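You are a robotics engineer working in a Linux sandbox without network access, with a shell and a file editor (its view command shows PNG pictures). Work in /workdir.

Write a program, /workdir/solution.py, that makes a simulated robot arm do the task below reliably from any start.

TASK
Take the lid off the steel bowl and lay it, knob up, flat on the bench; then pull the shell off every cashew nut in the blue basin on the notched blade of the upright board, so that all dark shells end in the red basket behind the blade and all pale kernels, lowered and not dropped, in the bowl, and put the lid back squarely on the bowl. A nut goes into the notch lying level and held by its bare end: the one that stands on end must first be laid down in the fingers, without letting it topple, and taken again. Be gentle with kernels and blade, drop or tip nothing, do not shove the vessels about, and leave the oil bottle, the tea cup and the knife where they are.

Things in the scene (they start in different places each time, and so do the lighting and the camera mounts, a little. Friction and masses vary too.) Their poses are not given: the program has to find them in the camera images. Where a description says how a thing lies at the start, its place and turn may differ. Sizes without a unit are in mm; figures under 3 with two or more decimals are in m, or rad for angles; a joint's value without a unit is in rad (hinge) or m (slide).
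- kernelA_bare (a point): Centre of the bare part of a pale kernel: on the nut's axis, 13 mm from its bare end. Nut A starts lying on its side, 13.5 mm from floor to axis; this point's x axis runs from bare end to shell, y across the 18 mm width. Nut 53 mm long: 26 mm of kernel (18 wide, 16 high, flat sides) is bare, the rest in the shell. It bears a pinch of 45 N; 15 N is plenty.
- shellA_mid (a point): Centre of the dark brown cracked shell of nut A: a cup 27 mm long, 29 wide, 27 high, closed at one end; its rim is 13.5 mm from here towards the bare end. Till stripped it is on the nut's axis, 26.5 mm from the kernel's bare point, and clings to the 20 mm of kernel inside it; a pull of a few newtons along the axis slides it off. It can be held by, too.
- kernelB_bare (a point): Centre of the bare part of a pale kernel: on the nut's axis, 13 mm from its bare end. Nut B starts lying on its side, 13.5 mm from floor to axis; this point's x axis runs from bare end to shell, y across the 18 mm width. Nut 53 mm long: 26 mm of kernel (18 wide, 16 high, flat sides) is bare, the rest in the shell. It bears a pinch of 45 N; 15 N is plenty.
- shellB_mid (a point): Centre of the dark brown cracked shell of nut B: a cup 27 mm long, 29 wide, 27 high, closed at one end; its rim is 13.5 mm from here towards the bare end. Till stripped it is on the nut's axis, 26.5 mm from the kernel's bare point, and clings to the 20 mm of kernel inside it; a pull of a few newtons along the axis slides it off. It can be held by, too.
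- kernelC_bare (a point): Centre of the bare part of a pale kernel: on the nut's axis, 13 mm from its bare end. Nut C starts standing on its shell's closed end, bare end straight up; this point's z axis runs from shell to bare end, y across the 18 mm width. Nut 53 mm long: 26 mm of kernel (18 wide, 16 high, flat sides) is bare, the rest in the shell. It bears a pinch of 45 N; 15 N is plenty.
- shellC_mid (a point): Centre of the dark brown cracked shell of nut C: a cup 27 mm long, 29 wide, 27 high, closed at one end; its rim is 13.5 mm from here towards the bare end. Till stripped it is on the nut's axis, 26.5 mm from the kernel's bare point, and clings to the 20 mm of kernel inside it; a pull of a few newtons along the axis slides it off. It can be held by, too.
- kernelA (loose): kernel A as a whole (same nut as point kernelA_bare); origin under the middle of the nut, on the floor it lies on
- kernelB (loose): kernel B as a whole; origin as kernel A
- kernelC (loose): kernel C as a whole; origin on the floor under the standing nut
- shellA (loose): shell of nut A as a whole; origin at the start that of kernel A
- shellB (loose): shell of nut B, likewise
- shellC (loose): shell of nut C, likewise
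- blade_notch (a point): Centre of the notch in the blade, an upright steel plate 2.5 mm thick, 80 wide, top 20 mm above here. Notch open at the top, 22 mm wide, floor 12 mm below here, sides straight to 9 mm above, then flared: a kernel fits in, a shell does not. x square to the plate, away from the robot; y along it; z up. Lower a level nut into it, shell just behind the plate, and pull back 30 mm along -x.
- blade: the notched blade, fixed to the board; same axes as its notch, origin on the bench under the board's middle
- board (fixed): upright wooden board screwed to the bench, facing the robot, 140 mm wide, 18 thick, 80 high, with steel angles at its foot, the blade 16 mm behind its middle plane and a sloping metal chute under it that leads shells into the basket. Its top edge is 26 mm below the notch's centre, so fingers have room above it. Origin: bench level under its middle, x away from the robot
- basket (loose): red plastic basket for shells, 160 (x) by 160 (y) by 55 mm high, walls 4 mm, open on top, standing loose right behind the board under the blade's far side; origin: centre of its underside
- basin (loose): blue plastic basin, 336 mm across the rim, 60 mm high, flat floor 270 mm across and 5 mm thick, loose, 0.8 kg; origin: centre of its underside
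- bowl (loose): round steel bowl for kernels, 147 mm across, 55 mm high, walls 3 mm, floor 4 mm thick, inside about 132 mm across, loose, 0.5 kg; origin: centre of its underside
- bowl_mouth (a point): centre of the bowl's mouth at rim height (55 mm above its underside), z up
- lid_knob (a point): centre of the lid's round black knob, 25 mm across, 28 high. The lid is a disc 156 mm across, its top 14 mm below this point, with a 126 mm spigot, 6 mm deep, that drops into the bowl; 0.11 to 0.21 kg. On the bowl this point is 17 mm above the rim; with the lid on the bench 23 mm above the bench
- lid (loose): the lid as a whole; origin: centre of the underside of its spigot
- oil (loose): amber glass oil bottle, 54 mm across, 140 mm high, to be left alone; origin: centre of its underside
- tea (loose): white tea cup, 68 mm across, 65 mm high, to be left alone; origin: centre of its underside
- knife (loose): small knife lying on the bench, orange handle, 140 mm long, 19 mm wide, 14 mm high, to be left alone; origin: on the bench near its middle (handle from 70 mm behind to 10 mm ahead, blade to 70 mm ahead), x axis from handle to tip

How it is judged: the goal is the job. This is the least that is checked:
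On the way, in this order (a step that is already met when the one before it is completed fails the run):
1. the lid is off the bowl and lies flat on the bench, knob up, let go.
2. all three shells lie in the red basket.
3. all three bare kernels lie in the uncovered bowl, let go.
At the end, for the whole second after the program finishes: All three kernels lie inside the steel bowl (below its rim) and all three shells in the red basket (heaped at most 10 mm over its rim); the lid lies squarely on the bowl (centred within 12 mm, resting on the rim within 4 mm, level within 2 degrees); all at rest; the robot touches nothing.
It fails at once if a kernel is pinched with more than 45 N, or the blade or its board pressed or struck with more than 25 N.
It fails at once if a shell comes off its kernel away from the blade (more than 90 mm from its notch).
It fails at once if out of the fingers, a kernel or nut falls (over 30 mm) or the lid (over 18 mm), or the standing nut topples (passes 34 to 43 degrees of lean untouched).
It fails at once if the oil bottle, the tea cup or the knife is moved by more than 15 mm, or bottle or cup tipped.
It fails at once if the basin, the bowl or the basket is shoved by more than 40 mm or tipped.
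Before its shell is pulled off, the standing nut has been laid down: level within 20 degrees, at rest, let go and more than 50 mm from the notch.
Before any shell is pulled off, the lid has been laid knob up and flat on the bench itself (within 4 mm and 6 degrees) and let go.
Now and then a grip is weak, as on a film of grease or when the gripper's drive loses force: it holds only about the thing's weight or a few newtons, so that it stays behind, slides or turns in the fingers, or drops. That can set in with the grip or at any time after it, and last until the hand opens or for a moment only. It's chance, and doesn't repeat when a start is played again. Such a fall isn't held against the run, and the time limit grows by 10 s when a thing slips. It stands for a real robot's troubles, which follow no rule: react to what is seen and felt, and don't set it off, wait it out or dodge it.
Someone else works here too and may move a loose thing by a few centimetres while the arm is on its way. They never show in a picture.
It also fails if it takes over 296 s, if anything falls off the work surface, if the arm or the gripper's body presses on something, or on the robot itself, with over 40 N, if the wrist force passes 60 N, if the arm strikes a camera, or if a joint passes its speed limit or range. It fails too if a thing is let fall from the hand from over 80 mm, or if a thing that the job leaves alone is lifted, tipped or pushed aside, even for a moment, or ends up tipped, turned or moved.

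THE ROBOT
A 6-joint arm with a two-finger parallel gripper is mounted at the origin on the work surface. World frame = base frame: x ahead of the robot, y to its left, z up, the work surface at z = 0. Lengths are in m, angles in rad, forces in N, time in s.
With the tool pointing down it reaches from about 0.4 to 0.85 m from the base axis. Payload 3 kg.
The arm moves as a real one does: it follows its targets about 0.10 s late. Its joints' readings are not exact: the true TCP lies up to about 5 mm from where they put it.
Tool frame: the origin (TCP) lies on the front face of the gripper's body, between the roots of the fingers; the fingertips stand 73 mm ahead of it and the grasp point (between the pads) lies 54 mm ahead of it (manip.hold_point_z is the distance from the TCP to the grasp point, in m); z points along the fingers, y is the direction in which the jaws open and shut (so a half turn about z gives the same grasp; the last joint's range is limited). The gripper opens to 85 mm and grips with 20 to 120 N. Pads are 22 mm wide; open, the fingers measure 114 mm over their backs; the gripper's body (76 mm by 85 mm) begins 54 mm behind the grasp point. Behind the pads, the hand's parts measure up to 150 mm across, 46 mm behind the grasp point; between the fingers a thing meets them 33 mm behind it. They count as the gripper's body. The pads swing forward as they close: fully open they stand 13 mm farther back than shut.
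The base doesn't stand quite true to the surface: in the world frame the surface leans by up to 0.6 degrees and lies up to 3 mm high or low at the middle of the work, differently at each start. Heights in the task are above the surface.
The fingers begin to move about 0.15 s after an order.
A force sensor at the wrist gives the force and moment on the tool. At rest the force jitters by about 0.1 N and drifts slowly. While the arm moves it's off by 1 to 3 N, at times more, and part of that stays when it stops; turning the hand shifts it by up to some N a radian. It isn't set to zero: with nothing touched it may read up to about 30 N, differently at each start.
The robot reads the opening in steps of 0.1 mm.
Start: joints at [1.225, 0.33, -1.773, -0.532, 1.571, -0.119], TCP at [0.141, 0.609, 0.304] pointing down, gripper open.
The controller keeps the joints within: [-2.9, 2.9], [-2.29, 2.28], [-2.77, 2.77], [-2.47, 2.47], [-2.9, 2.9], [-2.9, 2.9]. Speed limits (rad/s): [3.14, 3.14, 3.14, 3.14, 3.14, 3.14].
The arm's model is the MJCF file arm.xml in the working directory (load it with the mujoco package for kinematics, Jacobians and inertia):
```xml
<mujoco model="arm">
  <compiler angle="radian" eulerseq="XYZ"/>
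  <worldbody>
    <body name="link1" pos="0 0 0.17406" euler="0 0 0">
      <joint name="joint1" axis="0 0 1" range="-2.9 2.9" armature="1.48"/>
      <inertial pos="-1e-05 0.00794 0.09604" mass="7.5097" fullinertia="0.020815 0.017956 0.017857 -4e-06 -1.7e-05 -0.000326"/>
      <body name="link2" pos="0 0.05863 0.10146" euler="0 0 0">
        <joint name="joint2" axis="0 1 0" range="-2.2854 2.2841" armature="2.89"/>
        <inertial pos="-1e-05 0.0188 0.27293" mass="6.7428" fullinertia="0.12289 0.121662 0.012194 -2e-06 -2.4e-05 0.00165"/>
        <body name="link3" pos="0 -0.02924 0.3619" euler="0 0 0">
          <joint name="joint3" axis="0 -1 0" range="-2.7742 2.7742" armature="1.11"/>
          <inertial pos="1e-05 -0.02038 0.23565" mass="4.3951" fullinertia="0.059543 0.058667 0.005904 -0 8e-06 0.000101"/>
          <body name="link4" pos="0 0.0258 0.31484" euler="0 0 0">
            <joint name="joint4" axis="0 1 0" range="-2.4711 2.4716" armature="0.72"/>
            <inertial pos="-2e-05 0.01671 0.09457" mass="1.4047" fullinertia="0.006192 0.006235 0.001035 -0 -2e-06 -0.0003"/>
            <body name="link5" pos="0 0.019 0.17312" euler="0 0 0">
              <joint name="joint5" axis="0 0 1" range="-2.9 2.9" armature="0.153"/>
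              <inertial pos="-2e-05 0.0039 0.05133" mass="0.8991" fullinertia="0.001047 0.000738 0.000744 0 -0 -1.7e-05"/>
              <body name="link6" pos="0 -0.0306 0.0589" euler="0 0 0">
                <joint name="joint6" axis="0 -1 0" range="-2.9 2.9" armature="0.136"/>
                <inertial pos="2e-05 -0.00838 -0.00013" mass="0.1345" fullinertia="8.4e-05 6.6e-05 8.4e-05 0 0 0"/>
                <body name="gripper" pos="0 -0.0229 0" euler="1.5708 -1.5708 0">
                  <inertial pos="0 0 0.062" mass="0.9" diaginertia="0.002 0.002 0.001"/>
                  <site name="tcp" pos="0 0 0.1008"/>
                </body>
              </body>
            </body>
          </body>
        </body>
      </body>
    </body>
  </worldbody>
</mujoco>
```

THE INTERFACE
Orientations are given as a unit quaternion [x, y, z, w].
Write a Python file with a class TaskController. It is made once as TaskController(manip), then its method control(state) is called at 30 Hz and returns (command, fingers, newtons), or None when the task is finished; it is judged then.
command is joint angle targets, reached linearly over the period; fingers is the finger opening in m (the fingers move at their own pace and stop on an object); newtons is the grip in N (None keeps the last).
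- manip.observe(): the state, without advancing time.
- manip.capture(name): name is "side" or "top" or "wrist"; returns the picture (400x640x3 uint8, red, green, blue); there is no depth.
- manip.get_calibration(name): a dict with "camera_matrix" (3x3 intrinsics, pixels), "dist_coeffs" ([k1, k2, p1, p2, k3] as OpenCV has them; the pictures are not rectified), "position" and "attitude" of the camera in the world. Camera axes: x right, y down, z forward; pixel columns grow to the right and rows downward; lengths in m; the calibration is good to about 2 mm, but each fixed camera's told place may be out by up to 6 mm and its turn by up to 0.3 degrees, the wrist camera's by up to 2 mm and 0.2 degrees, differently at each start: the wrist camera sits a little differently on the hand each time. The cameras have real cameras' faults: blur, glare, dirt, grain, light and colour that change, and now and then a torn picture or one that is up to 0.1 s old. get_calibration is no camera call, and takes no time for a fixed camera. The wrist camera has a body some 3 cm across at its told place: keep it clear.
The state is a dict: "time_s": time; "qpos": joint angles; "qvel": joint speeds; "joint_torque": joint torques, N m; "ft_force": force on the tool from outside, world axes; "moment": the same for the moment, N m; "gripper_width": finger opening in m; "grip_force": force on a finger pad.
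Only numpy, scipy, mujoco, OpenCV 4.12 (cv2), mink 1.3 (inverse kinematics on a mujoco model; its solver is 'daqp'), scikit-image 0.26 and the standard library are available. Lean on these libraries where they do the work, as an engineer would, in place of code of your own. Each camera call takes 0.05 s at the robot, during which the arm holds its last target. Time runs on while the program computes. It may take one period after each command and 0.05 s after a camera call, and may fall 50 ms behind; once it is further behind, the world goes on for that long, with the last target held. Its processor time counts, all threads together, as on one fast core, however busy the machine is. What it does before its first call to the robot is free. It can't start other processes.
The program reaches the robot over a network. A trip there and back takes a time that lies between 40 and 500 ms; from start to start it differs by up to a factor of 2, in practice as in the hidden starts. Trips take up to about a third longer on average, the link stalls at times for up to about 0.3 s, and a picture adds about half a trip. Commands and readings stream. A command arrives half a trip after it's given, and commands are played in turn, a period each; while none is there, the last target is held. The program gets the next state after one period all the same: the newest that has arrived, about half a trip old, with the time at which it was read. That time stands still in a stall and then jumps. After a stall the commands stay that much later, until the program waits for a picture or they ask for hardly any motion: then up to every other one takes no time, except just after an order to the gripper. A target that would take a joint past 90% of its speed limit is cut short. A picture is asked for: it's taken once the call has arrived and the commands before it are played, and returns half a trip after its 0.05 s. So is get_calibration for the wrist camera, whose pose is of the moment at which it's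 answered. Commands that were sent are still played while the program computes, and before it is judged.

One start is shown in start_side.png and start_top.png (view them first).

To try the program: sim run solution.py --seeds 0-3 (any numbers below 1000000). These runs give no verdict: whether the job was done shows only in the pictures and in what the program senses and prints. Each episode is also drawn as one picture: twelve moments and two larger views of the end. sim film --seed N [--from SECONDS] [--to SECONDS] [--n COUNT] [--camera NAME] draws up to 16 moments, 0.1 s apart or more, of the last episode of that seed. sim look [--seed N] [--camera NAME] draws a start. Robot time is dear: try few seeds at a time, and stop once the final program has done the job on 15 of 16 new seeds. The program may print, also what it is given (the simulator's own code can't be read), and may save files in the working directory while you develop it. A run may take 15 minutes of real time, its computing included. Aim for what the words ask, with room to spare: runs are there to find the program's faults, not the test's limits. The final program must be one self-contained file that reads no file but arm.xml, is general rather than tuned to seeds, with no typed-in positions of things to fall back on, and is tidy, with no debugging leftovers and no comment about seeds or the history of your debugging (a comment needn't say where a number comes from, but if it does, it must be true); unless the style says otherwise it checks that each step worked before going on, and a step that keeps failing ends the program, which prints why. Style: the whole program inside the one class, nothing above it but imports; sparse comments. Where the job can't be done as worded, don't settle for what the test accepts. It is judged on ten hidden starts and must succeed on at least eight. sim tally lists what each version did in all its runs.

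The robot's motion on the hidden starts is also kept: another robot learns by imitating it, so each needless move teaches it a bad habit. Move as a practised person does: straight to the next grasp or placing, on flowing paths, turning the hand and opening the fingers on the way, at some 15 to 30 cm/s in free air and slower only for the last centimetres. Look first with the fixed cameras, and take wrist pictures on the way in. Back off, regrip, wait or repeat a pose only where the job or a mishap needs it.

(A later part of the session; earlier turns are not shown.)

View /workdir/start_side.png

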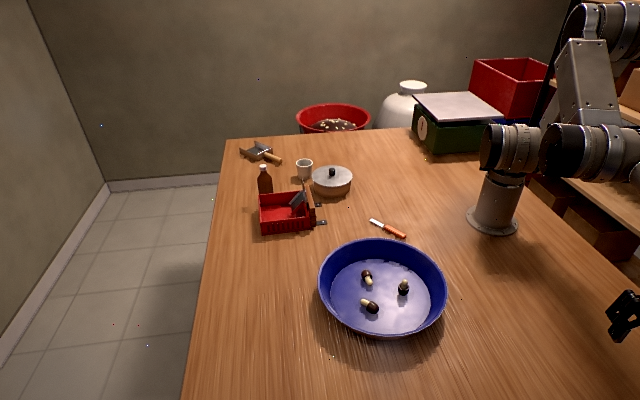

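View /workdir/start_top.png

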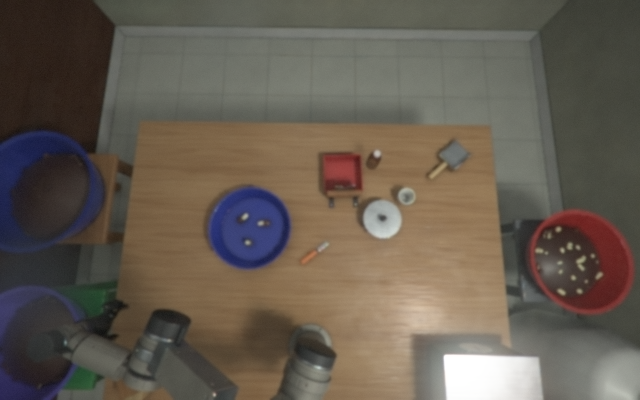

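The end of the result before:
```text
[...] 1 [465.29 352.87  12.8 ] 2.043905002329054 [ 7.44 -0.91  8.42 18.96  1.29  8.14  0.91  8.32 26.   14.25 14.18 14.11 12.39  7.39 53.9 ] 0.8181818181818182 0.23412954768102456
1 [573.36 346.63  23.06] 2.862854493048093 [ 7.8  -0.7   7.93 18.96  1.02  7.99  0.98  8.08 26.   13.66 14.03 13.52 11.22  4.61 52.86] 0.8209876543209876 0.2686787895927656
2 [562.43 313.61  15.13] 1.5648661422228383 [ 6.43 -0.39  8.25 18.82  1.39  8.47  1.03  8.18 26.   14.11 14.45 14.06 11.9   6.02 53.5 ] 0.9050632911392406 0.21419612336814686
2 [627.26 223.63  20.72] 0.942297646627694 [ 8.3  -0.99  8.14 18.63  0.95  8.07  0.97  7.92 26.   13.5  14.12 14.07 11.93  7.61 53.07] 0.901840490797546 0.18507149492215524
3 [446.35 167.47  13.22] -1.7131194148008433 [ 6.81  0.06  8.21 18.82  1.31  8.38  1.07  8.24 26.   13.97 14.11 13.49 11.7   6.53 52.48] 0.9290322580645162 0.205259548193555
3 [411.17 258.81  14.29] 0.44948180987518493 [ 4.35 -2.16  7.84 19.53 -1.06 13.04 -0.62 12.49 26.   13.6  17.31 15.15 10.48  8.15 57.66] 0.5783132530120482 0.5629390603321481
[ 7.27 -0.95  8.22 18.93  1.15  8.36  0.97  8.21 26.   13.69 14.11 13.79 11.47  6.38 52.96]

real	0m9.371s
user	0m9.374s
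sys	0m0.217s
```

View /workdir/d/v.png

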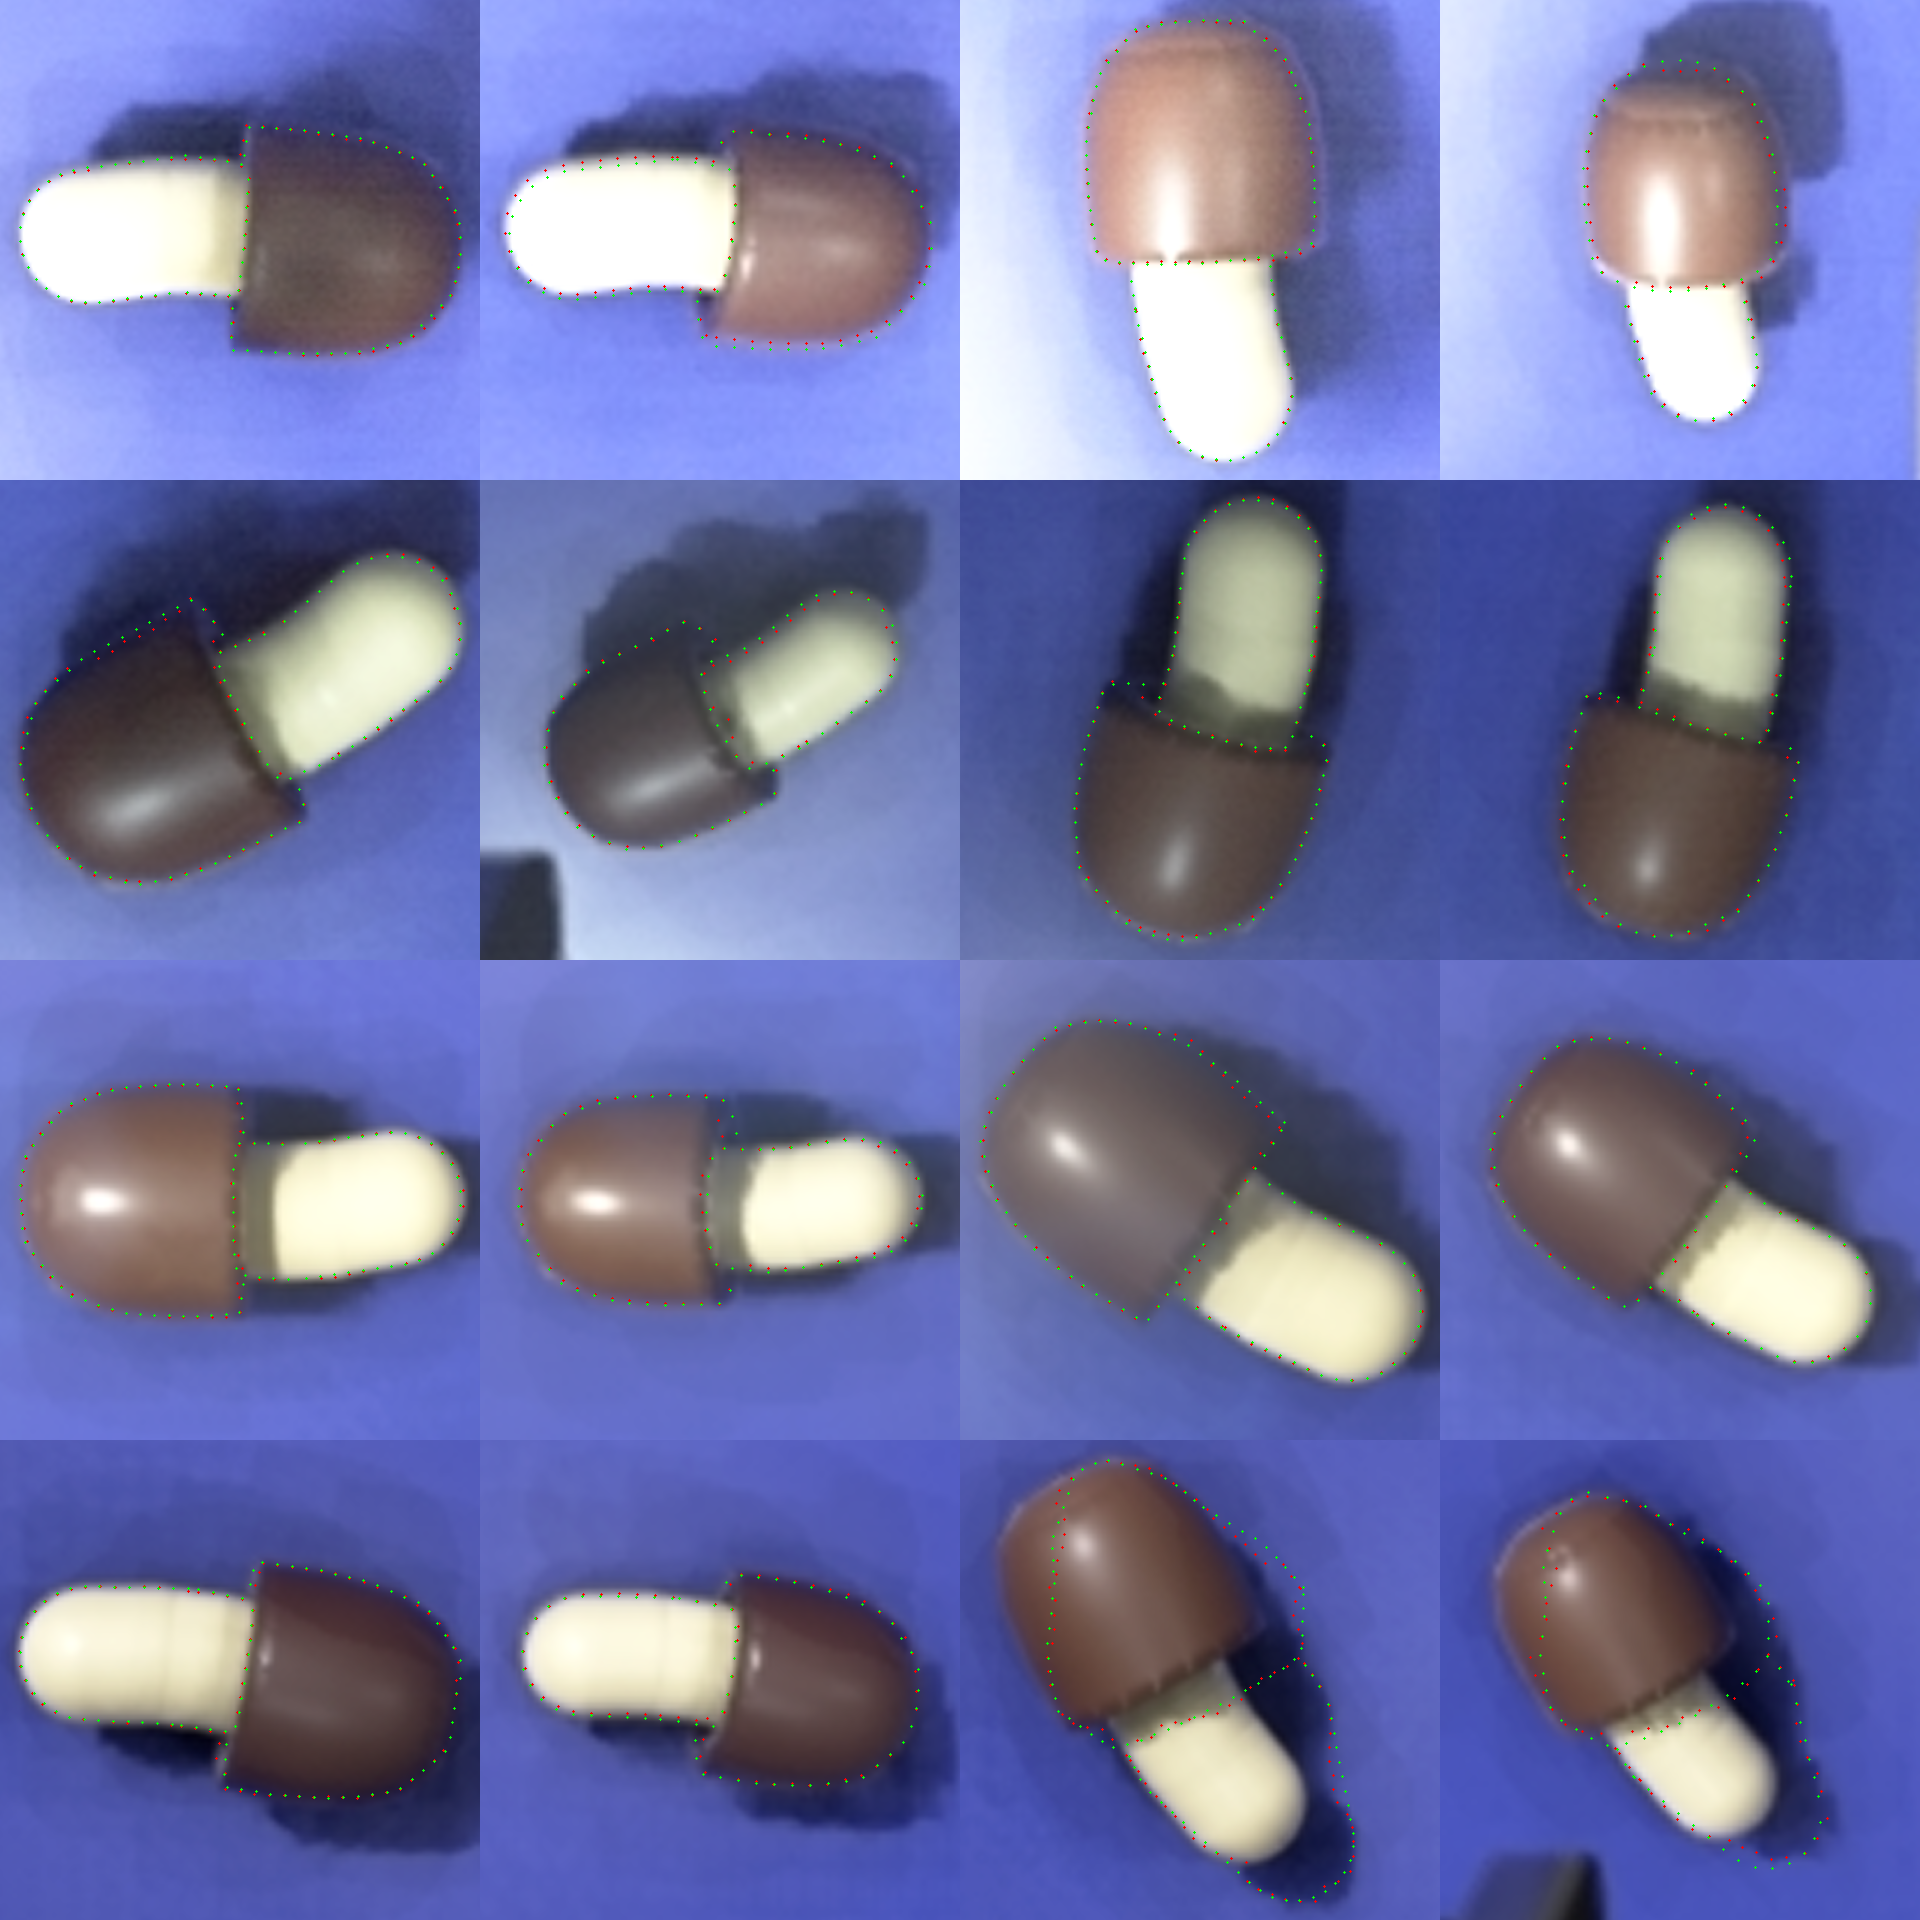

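```bash
cd /workdir; cat > dev/fit2.py <<'E'
from fit1 import *
def rect(x0,x1,y0,y1,z): return np.array([[x0,y0,z],[x1,y0,z],[x1,y1,z],[x0,y1,z]])
B0=np.array([17.6,-67,39,61,-103,-54,3.5])
def board(g):
    cl=[rect(-1.25,1.25,g[0],40,20),rect(-1.25,1.25,-40,-g[0],20),rect(-1.25,1.25,-11,11,-12)]
    cl+=[np.array([[x,s*y,z] for x in(-1.25,1.25) for y,z in((g[0],20),(40,20),(40,-26),(11,-26),(11,9))]) for s in(1,-1)]
    cl+=[rect(-25,-7,-70,70,-26),rect(g[1],-25,g[2],g[3],g[4]),rect(g[1],-25,-g[3],-g[2],g[4])]
    cl+=[np.c_[g[5]+g[6]*np.cos(A),s*(g[2]+g[3])/2+g[6]*np.sin(A),0*A+g[4]+2] for s in(1,-1)]
    P,parts=pack(cl,[0,0,1,2,2,3,5,5,4,4]); return P/1000,parts
def disc(r,z): return np.c_[r*np.cos(A),r*np.sin(A),0*A+z]/1000
if __name__=='__main__':
  dr=[]
  for s,V in enumerate(Vs):
    v=V['bl0']; yaw=np.arctan2(v['Rt'][1,0],v['Rt'][0,0])
    uv=[[(204,178),(362,178)],[(255,212),(361,213)],[(248,225),(371,226)],[(239,211),(365,212)]][s]
    uv=np.array([[(234,227),(362,227)],[(255,212),(381,213)],[(248,227),(372,227)],[(240,213),(365,213)]][s],float)
    p=hit(v,uv,.126); x=np.r_[p.mean(0)-[0,0,.02],np.arctan2(*(p[0]-p[1])[[1,0]])-np.pi/2,0,0]
    sh=lambda x,k:(lambda P,pt:(put(P,x),pt))(*board(x[6:]))
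    x,a,b=fit([v],sh,[*x,*B0],[.005,.005,.003,.03,1e-4,1e-4]+[.01]*7,(4,3,2))
    x,a,b=fit([V[k] for k in('bl0','bl1','bl4')],sh,x,[.005,.005,.003,.03,1e-4,1e-4,1,5,2,2,.01,5,1],(12,8,4,3,2)); print(s,x[:3]*1000,x[3],x[6:],a,b)
    for k in('bl0','bl1','bl2'):
        y,a,b=fit([V[k]],sh,x,[.005,.005,.005,.03,1e-4,1e-4]+[.01]*7,(4,3,2,2),dr); print('   ',k,y[:3]*1000,np.degrees(y[3]).round(2),round(a,2),(V[k]['q']-V[k]['qc'])*1000)
    p=V['lid1']['tip']+[.02,0,0];p[2]=.058
    sh=lambda x,k:(lambda P,pt:(put(P,x),pt))(*pack([disc(77.8,0)],[0]))
    for k in('lid0','lid1'):
        y,a,b=fit([V[k]],sh,[*p,0,0,0],[.01,.01,.01,1e-4,1e-4,1e-4],(15,8,4,2,2),dr if k=='lid1' else None); print('   ',k,y[:3]*1000,round(a,2))
    p=V['basin']['tip']+[.01,0,0];p[2]=0
    sh=lambda x,k:(lambda P,pt:(put(P,x),pt))(*pack([disc(167.5,60)],[0]))
    for k in('basin','nut0','nut1'):
        y,a,b=fit([V[k]],sh,[*p,0,0,0],[.01,.01,.01,1e-4,1e-4,1e-4],(15,8,4,3,3)); print('   ',k,y[:3]*1000,round(a,2))
  sheet(dr)
E
python dev/fit2.py
```

View /workdir/d/v.png

```text
0 [612.8  -0.1 110. ] -0.14242262322651902 [  17.52  -64.49   40.56   63.78 -103.    -51.51    3.93] 0.663471778487753 0.4489325340457436
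    bl0 [612.42  -0.51 109.14] -8.01 0.71 [-0.08 -0.02  0.04  0.02  0.01 -0.03]
    bl1 [612.87  -0.29 110.54] -8.18 0.55 [-0.58  2.12  2.24  2.11  0.01 -0.5 ]
    bl2 [612.57  -0.67 109.  ] -7.73 0.56 [ 0.32 -2.06 -1.96 -2.03  0.   -0.03]
    lid0 [ 469.73 -310.92   62.06] 0.96
    lid1 [ 469.29 -310.65   61.08] 0.91
    basin [536.42 320.89  -2.69] 0.24
    nut0 [527.22 320.67   7.49] 0.71
    nut1 [535.66 316.71   7.38] 0.44
1 [611.11 -30.33 105.81] 0.11367672985402504 [  18.8   -65.39   40.94   63.78 -103.    -52.39    3.9 ] 0.6725468577728776 0.4291591995181782
    bl0 [610.99 -30.   105.26] 6.39 0.77 [-0.34 -0.18 -0.02 -0.02  0.01 -0.1 ]
    bl1 [611.13 -29.98 107.38] 6.44 0.66 [ 0.18  1.84  2.07  1.97  0.   -0.02]
    bl2 [611.04 -29.37 105.37] 6.49 0.71 [-2.52 -2.31 -2.22 -2.24  0.02 -1.67]
    lid0 [ 522.55 -316.22   60.51] 0.99
    lid1 [ 522.29 -316.02   60.1 ] 0.97
    basin [518.76 321.47   1.57] 0.85
    nut0 [518.03 322.43   1.44] 0.78
    nut1 [516.89 326.85  -5.46] 0.48
2 [602.31 -56.31 106.1 ] 0.0717555260307022 [  17.46  -64.59   40.22   63.59 -103.    -51.38    3.97] 0.5232198142414861 0.6409577728847381
    bl0 [602.03 -56.02 105.11] 4.19 0.6 [ 0.01 -0.1   0.02 -0.    0.01 -0.02]
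    bl1 [601.92 -55.95 105.2 ] 4.2 0.63 [ 0.06  2.05  2.26  2.11  0.01 -0.02]
    bl2 [602.19 -55.03 105.14] 4.47 0.7 [-2.29 -2.11 -2.01 -2.08  0.01 -1.56]
    lid0 [ 564.91 -262.89   56.96] 0.95
    lid1 [ 564.43 -262.39   56.44] 0.9
    basin [566.69 251.05   2.07] 0.67
    nut0 [564.31 252.79   1.06] 0.64
    nut1 [567.22 248.67  -1.45] 0.61
3 [602.27 -25.42 106.87] 0.06587074422642847 [  18.6   -65.29   40.64   62.77 -103.    -52.11    3.88] 0.5083056478405316 0.6882088906755769
    bl0 [600.59 -25.01 102.39] 3.9 0.49 [ 0.05 -0.15 -0.03 -0.02 -0.    0.01]
    bl1 [602.8  -24.94 108.39] 3.74 0.59 [0.03 2.89 3.02 2.78 0.01 0.01]
    bl2 [600.72 -23.31 104.14] 4.51 0.48 [-2.17 -1.96 -1.87 -1.93  0.01 -1.51]
    lid0 [ 471.64 -273.78   55.99] 0.96
    lid1 [ 471.33 -273.47   55.54] 0.88
    basin [457.53 224.81  -7.3 ] 0.7
    nut0 [458.32 228.44  -1.77] 0.7
    nut1 [453.09 203.9   25.8 ] 0.41
```

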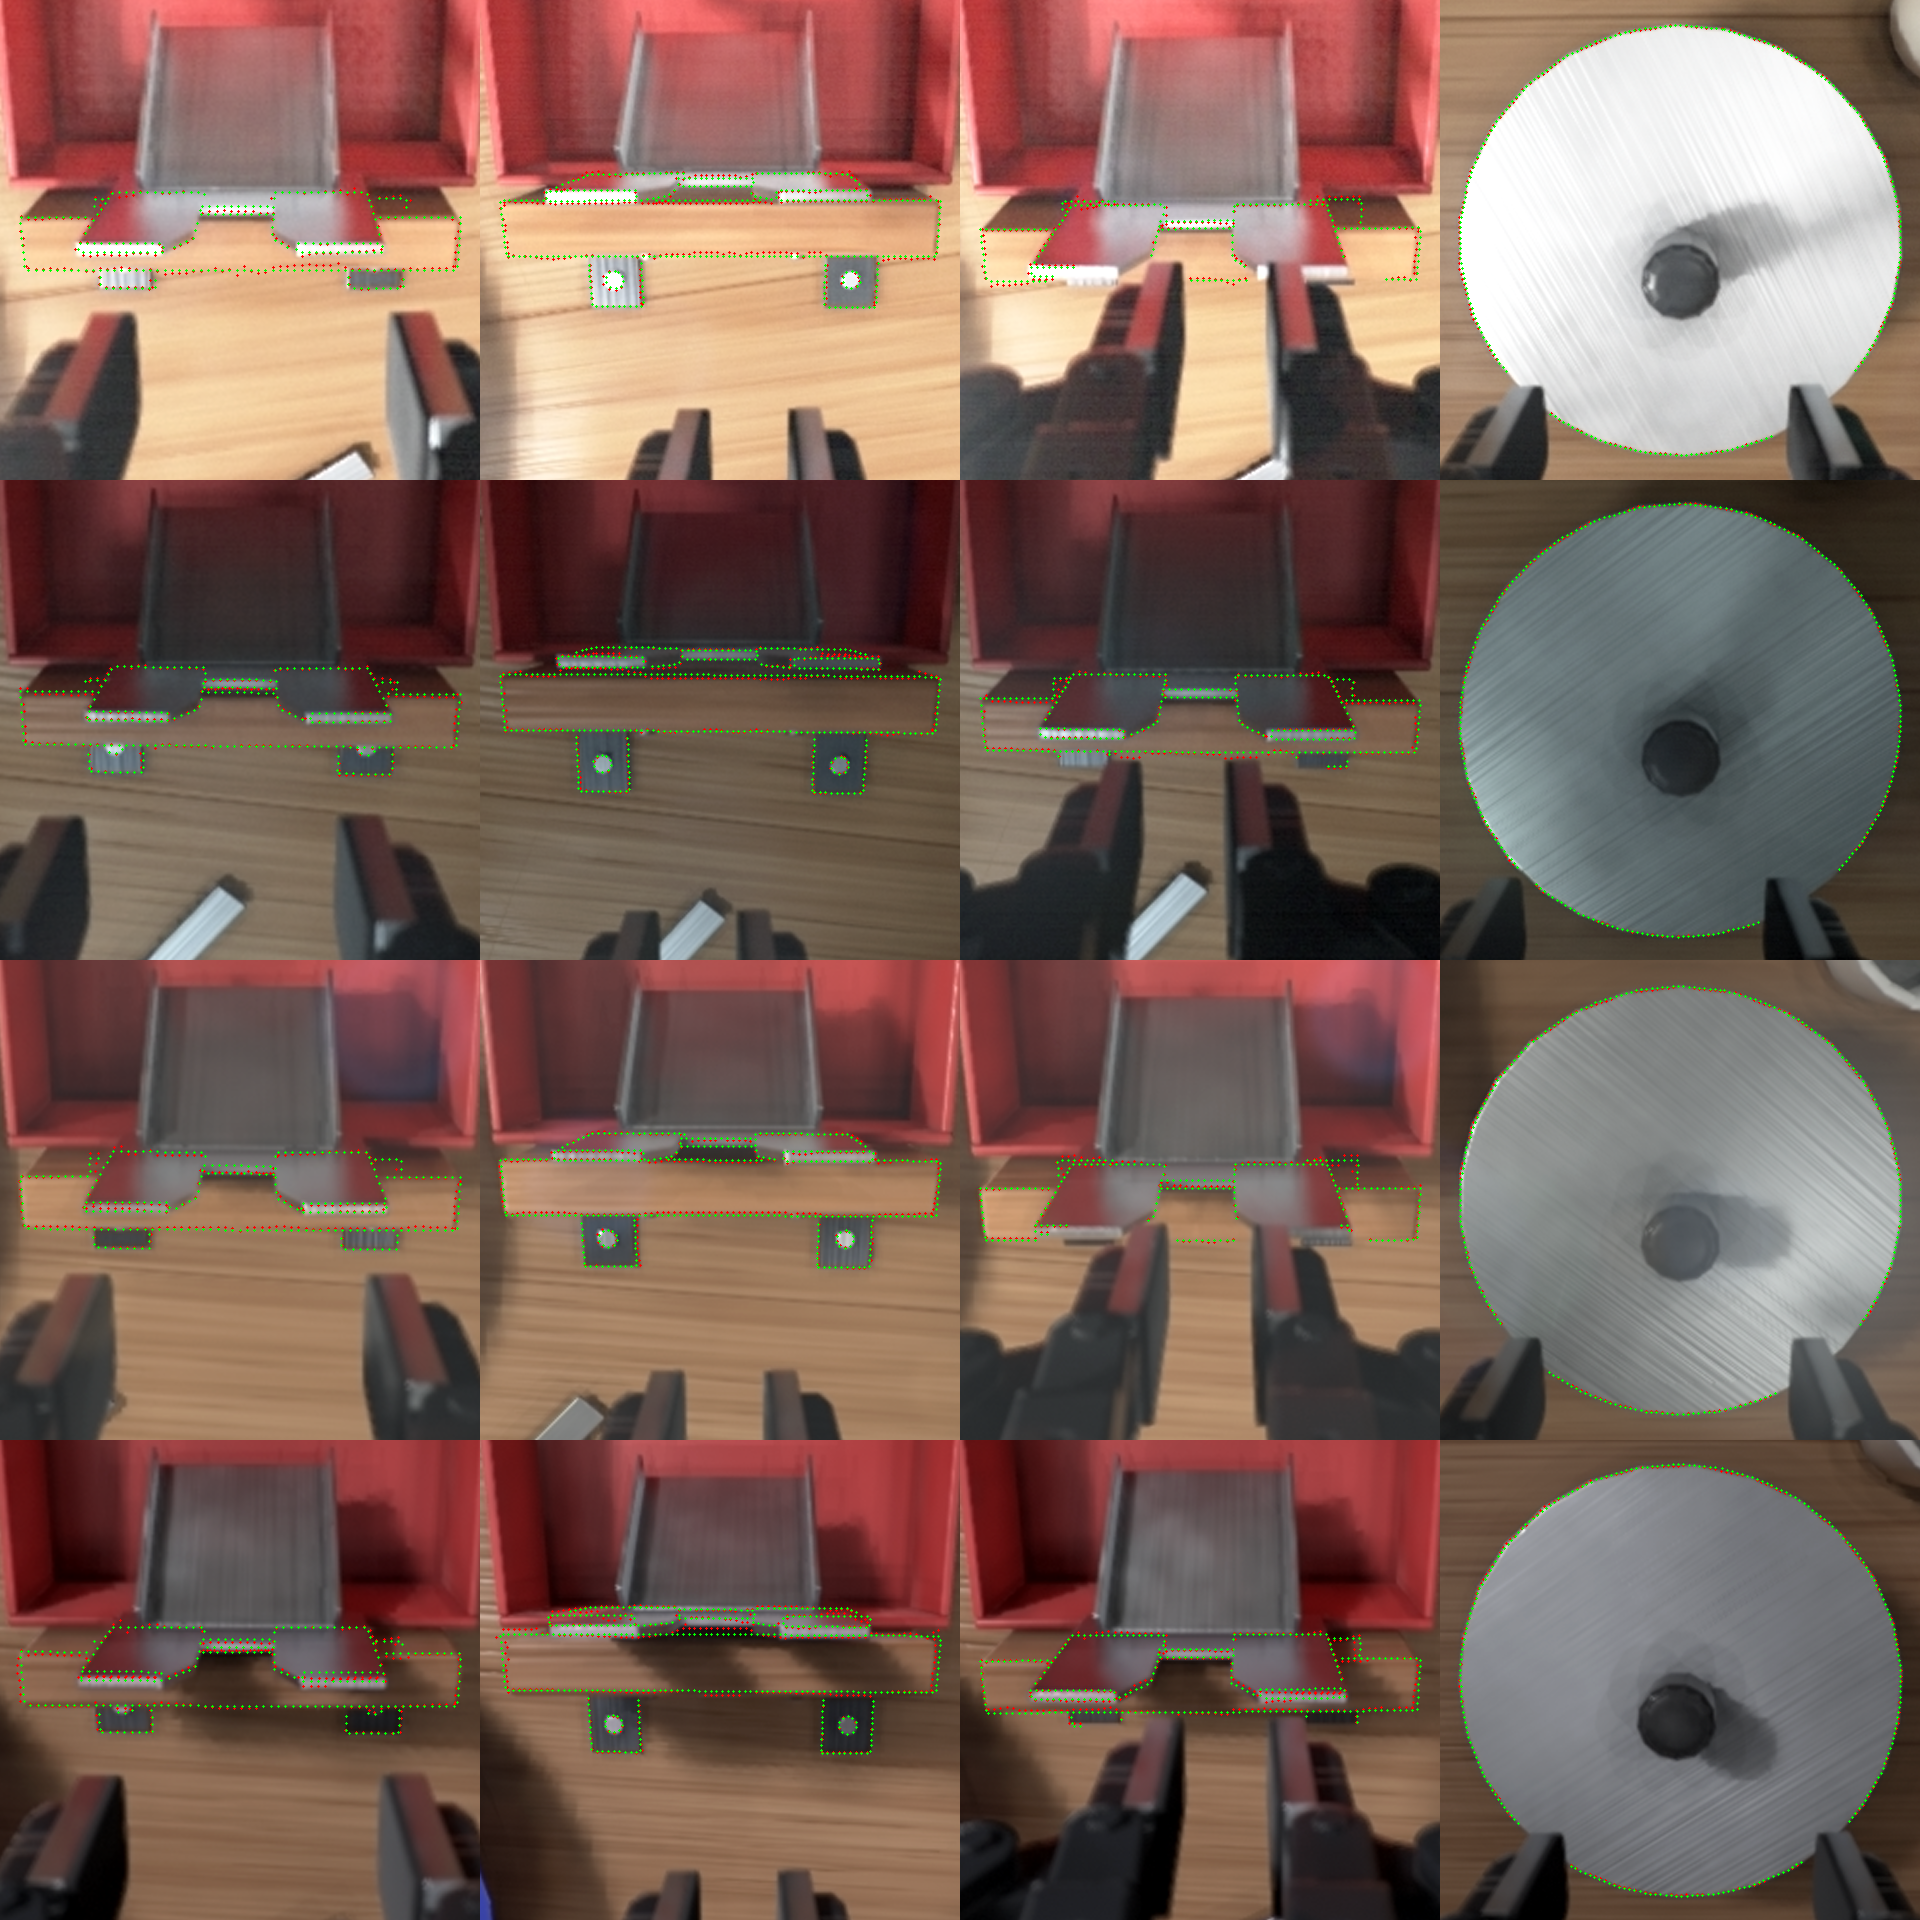

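```bash
cd /workdir; cat > dev/fit3.py <<'E'
from fit2 import *
G=np.array([7.6,-.9,8.25,19,1.15,8.3,1.0,8.2,26,13.9,14.2,13.8,11.7,6.4,53.1])
L=[(0,'nut0',335,160,-1.65),(0,'nut1',312,147,0),(1,'nut0',302,166,2.1),(1,'nut1',309,173,2.9),(2,'nut0',297,161,1.57),(2,'nut1',293,140,.95),(3,'nut0',335,167,-1.72),(3,'nut2',322,144,.5)]
dr=[]
for s,k,u,w,yaw in L:
    p=hit(Vs[s][k],[u,w],.02); o=[]
    for v in (Vs[s][k],Vs[s]['basin']):
        def shape(x,k):
            P,parts=nut(G,(v['p']-x[:3])[:2]@[np.cos(x[3]),np.sin(x[3])]<0); return put(P,x),parts
        x,a,b=fit([v],shape,[*p,yaw,0,0],[.01,.01,.008,.3,.001,.001]); o+=[x[:3]*1000,round(x[3],3),round(a,2)]
    print(s,*o)
for s,k,u,w in [(0,'nut0',113,187),(1,'nut2',307,149),(2,'nut2',310,148),(3,'nut1',315,154)]:
    p=hit(Vs[s][k],[u,w],.032)
    for v in (Vs[s][k],Vs[s]['basin']):
        shape=lambda x,k:(lambda P,pt:(put(P,x),pt))(*nut(G,True))
        R=[]
        for yaw in(0,1.57,3.14,-1.57):
            d=[];x,a,b=fit([v],shape,[*p,yaw,np.pi/2,0],[.01,.01,.004,2,.001,.001],(6,3,2,2,2),d); R.append((a,x,d[0]))
        print(s,[(round(a,2),round(np.degrees(x[3])%360),round(x[2]*1000,1)) for a,x,_ in R]); dr.append(max(R,key=lambda r:r[0])[2])
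print('fingers')
def pads(w,back,th=6.5): return [np.array([[x,s*(w/2+y),z-back] for x in(-11,11) for y in(0,th) for z in(0,-25)]) for s in(1,-1)]
for s,V in enumerate(Vs):
  for k in('basin','lid1','bl1','lid0'):
    v=dict(V[k],free=1); v['p']=v['Rt'].T@(v['p']-v['tip']); v['R']=v['Rt'].T@v['R']
    def shape(x,k):
        P,pt=pack(pads(v['w']*1000,0),[0,0]); return P/1000+x[:3],pt
    x,a,b=fit([v],shape,[0,0,-.013*(v['w']/.085)**2.5],[.002,.002,.003],(6,4,2,2),dr if k=='lid1' else None); print(s,k,x*1000,round(a,2))
sheet(dr)
for s,V in enumerate(Vs):
    x=[[.6128,0,.110,-.142],[.611,-.0303,.1058,.1137],[.602,-.056,.106,.072],[.602,-.0254,.1068,.066]][s]
    def sh(x,k):
        P,pt=board([18,-65,40.5,63.5,-103,-52,3.9]); P[pt[5][0][0]:,0]+=x[6]/1000; P[pt[5][0],1]*=x[7]/70;P[pt[5][0],2]+=x[8]/1000; return put(P,x),[pt[i] for i in (0,1,2,5)]
    for k in ('bl0','bl1','bl2'):
        y,a,b=fit([V[k]],sh,[*x,0,0,0,70,0],[.005,.005,.005,.03,1e-4,1e-4,2,1,.01],(3,2,2,2)); print(s,y[:3]*1000,y[6:],a)
E
python dev/fit3.py
```

View /workdir/d/v.png

```text
0 [558.57 259.53  22.13] -1.64 0.87 [558.52 258.02  15.87] -1.649 0.78
0 [459.12 310.76  21.82] 0.068 0.83 [455.35 310.07  17.08] 0.073 0.72
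1 [466.08 352.76  17.  ] 2.044 0.84 [466.41 352.42  15.64] 2.045 0.75
1 [572.59 346.66  18.16] 2.855 0.93 [572.85 347.65  16.55] 2.866 0.9
2 [562.94 312.66  19.19] 1.549 0.9 [562.67 313.28  16.02] 1.542 0.91
2 [627.3  224.01  19.4 ] 0.948 0.78 [627.52 223.87  18.01] 0.95 0.89
3 [446.7  167.97  14.26] -1.746 0.88 [447.13 167.73  14.2 ] -1.751 0.94
3 [417.55 249.35  19.3 ] 0.739 0.27 [423.04 255.34  44.75] 0.568 0.4
0 [(np.float64(0.76), 12, np.float64(40.8)), (np.float64(0.7), 89, np.float64(39.9)), (np.float64(0.63), 177, np.float64(37.7)), (np.float64(0.6), 266, np.float64(39.5))]
0 [(np.float64(0.44), 32, np.float64(32.5)), (np.float64(0.53), 95, np.float64(30.1)), (np.float64(0.58), 192, np.float64(32.3)), (np.float64(0.52), 235, np.float64(31.7))]
1 [(np.float64(0.63), 15, np.float64(34.4)), (np.float64(0.86), 107, np.float64(34.6)), (np.float64(0.81), 147, np.float64(33.2)), (np.float64(0.63), 271, np.float64(34.2))]
1 [(np.float64(0.72), 328, np.float64(19.7)), (np.float64(0.62), 117, np.float64(24.3)), (np.float64(0.67), 145, np.float64(30.6)), (np.float64(0.74), 318, np.float64(20.8))]
2 [(np.float64(0.6), 344, np.float64(31.9)), (np.float64(0.56), 118, np.float64(32.9)), (np.float64(0.67), 234, np.float64(41.2)), (np.float64(0.84), 267, np.float64(34.0))]
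2 [(np.float64(0.67), 18, np.float64(31.9)), (np.float64(0.67), 79, np.float64(32.9)), (np.float64(0.66), 235, np.float64(32.6)), (np.float64(0.74), 273, np.float64(33.3))]
3 [(np.float64(0.51), 33, np.float64(33.6)), (np.float64(0.73), 135, np.float64(37.6)), (np.float64(0.83), 191, np.float64(31.9)), (np.float64(0.62), 237, np.float64(31.6))]
3 [(np.float64(0.64), 355, np.float64(27.9)), (np.float64(0.65), 126, np.float64(17.7)), (np.float64(0.77), 186, np.float64(30.5)), (np.float64(0.57), 236, np.float64(31.5))]
fingers
0 basin [-1.74  1.19 -3.32] 0.49
0 lid1 [-0.57  1.44 -5.34] 0.6
0 bl1 [ 0.26  1.63 -5.61] 0.6
0 lid0 [-0.49  1.4  -5.02] 0.61
1 basin [-1.72 -0.74 -2.21] 0.56
1 lid1 [-0.69 -0.6  -4.59] 0.55
1 bl1 [-0.44 -0.48 -2.88] 0.71
1 lid0 [-0.33 -0.65 -4.31] 0.62
2 basin [-1.39  0.95 -3.7 ] 0.57
2 lid1 [-1.26  0.99 -4.1 ] 0.57
2 bl1 [-1.77  1.05 -0.82] 0.62
2 lid0 [-1.54  0.96 -4.04] 0.51
3 basin [-0.04  0.6  -4.85] 0.56
3 lid1 [ 0.49  0.76 -5.91] 0.53
3 bl1 [ 1.29  1.03 -4.9 ] 0.67
3 lid0 [ 0.25  0.76 -5.67] 0.58
0 [610.9    0.36 104.77] [ 0.02 70.24 -0.  ] 0.6530612244897959
0 [612.53  -0.31 107.53] [-0.59 70.58 -0.  ] 0.5232067510548524
0 [610.66   0.49 103.4 ] [-0.4  70.58  0.  ] 0.6258992805755396
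1 [606.62 -30.02  91.17] [-0.95 73.04 -0.  ] 0.7881773399014779
1 [610.38 -29.99  94.7 ] [-1.6  73.74 -0.  ] 0.8264150943396227
1 [609.09 -29.49 100.33] [-0.44 71.02 -0.  ] 0.6779661016949152
2 [599.92 -55.21 100.02] [ 0.37 70.88 -0.  ] 0.6237113402061856
2 [600.23 -55.05  92.63] [-0.53 73.77 -0.  ] 0.7300884955752213
2 [602.55 -54.92 105.97] [-0.1  69.67 -0.  ] 0.6762589928057554
3 [599.4  -24.68 103.37] [ 1.37 69.85 -0.  ] 0.6224489795918368
3 [602.69 -24.47 105.33] [-0.9  69.61 -0.  ] 0.5783582089552238
3 [599.31 -22.9  102.77] [ 1.42 69.9  -0.  ] 0.5427350427350427
```

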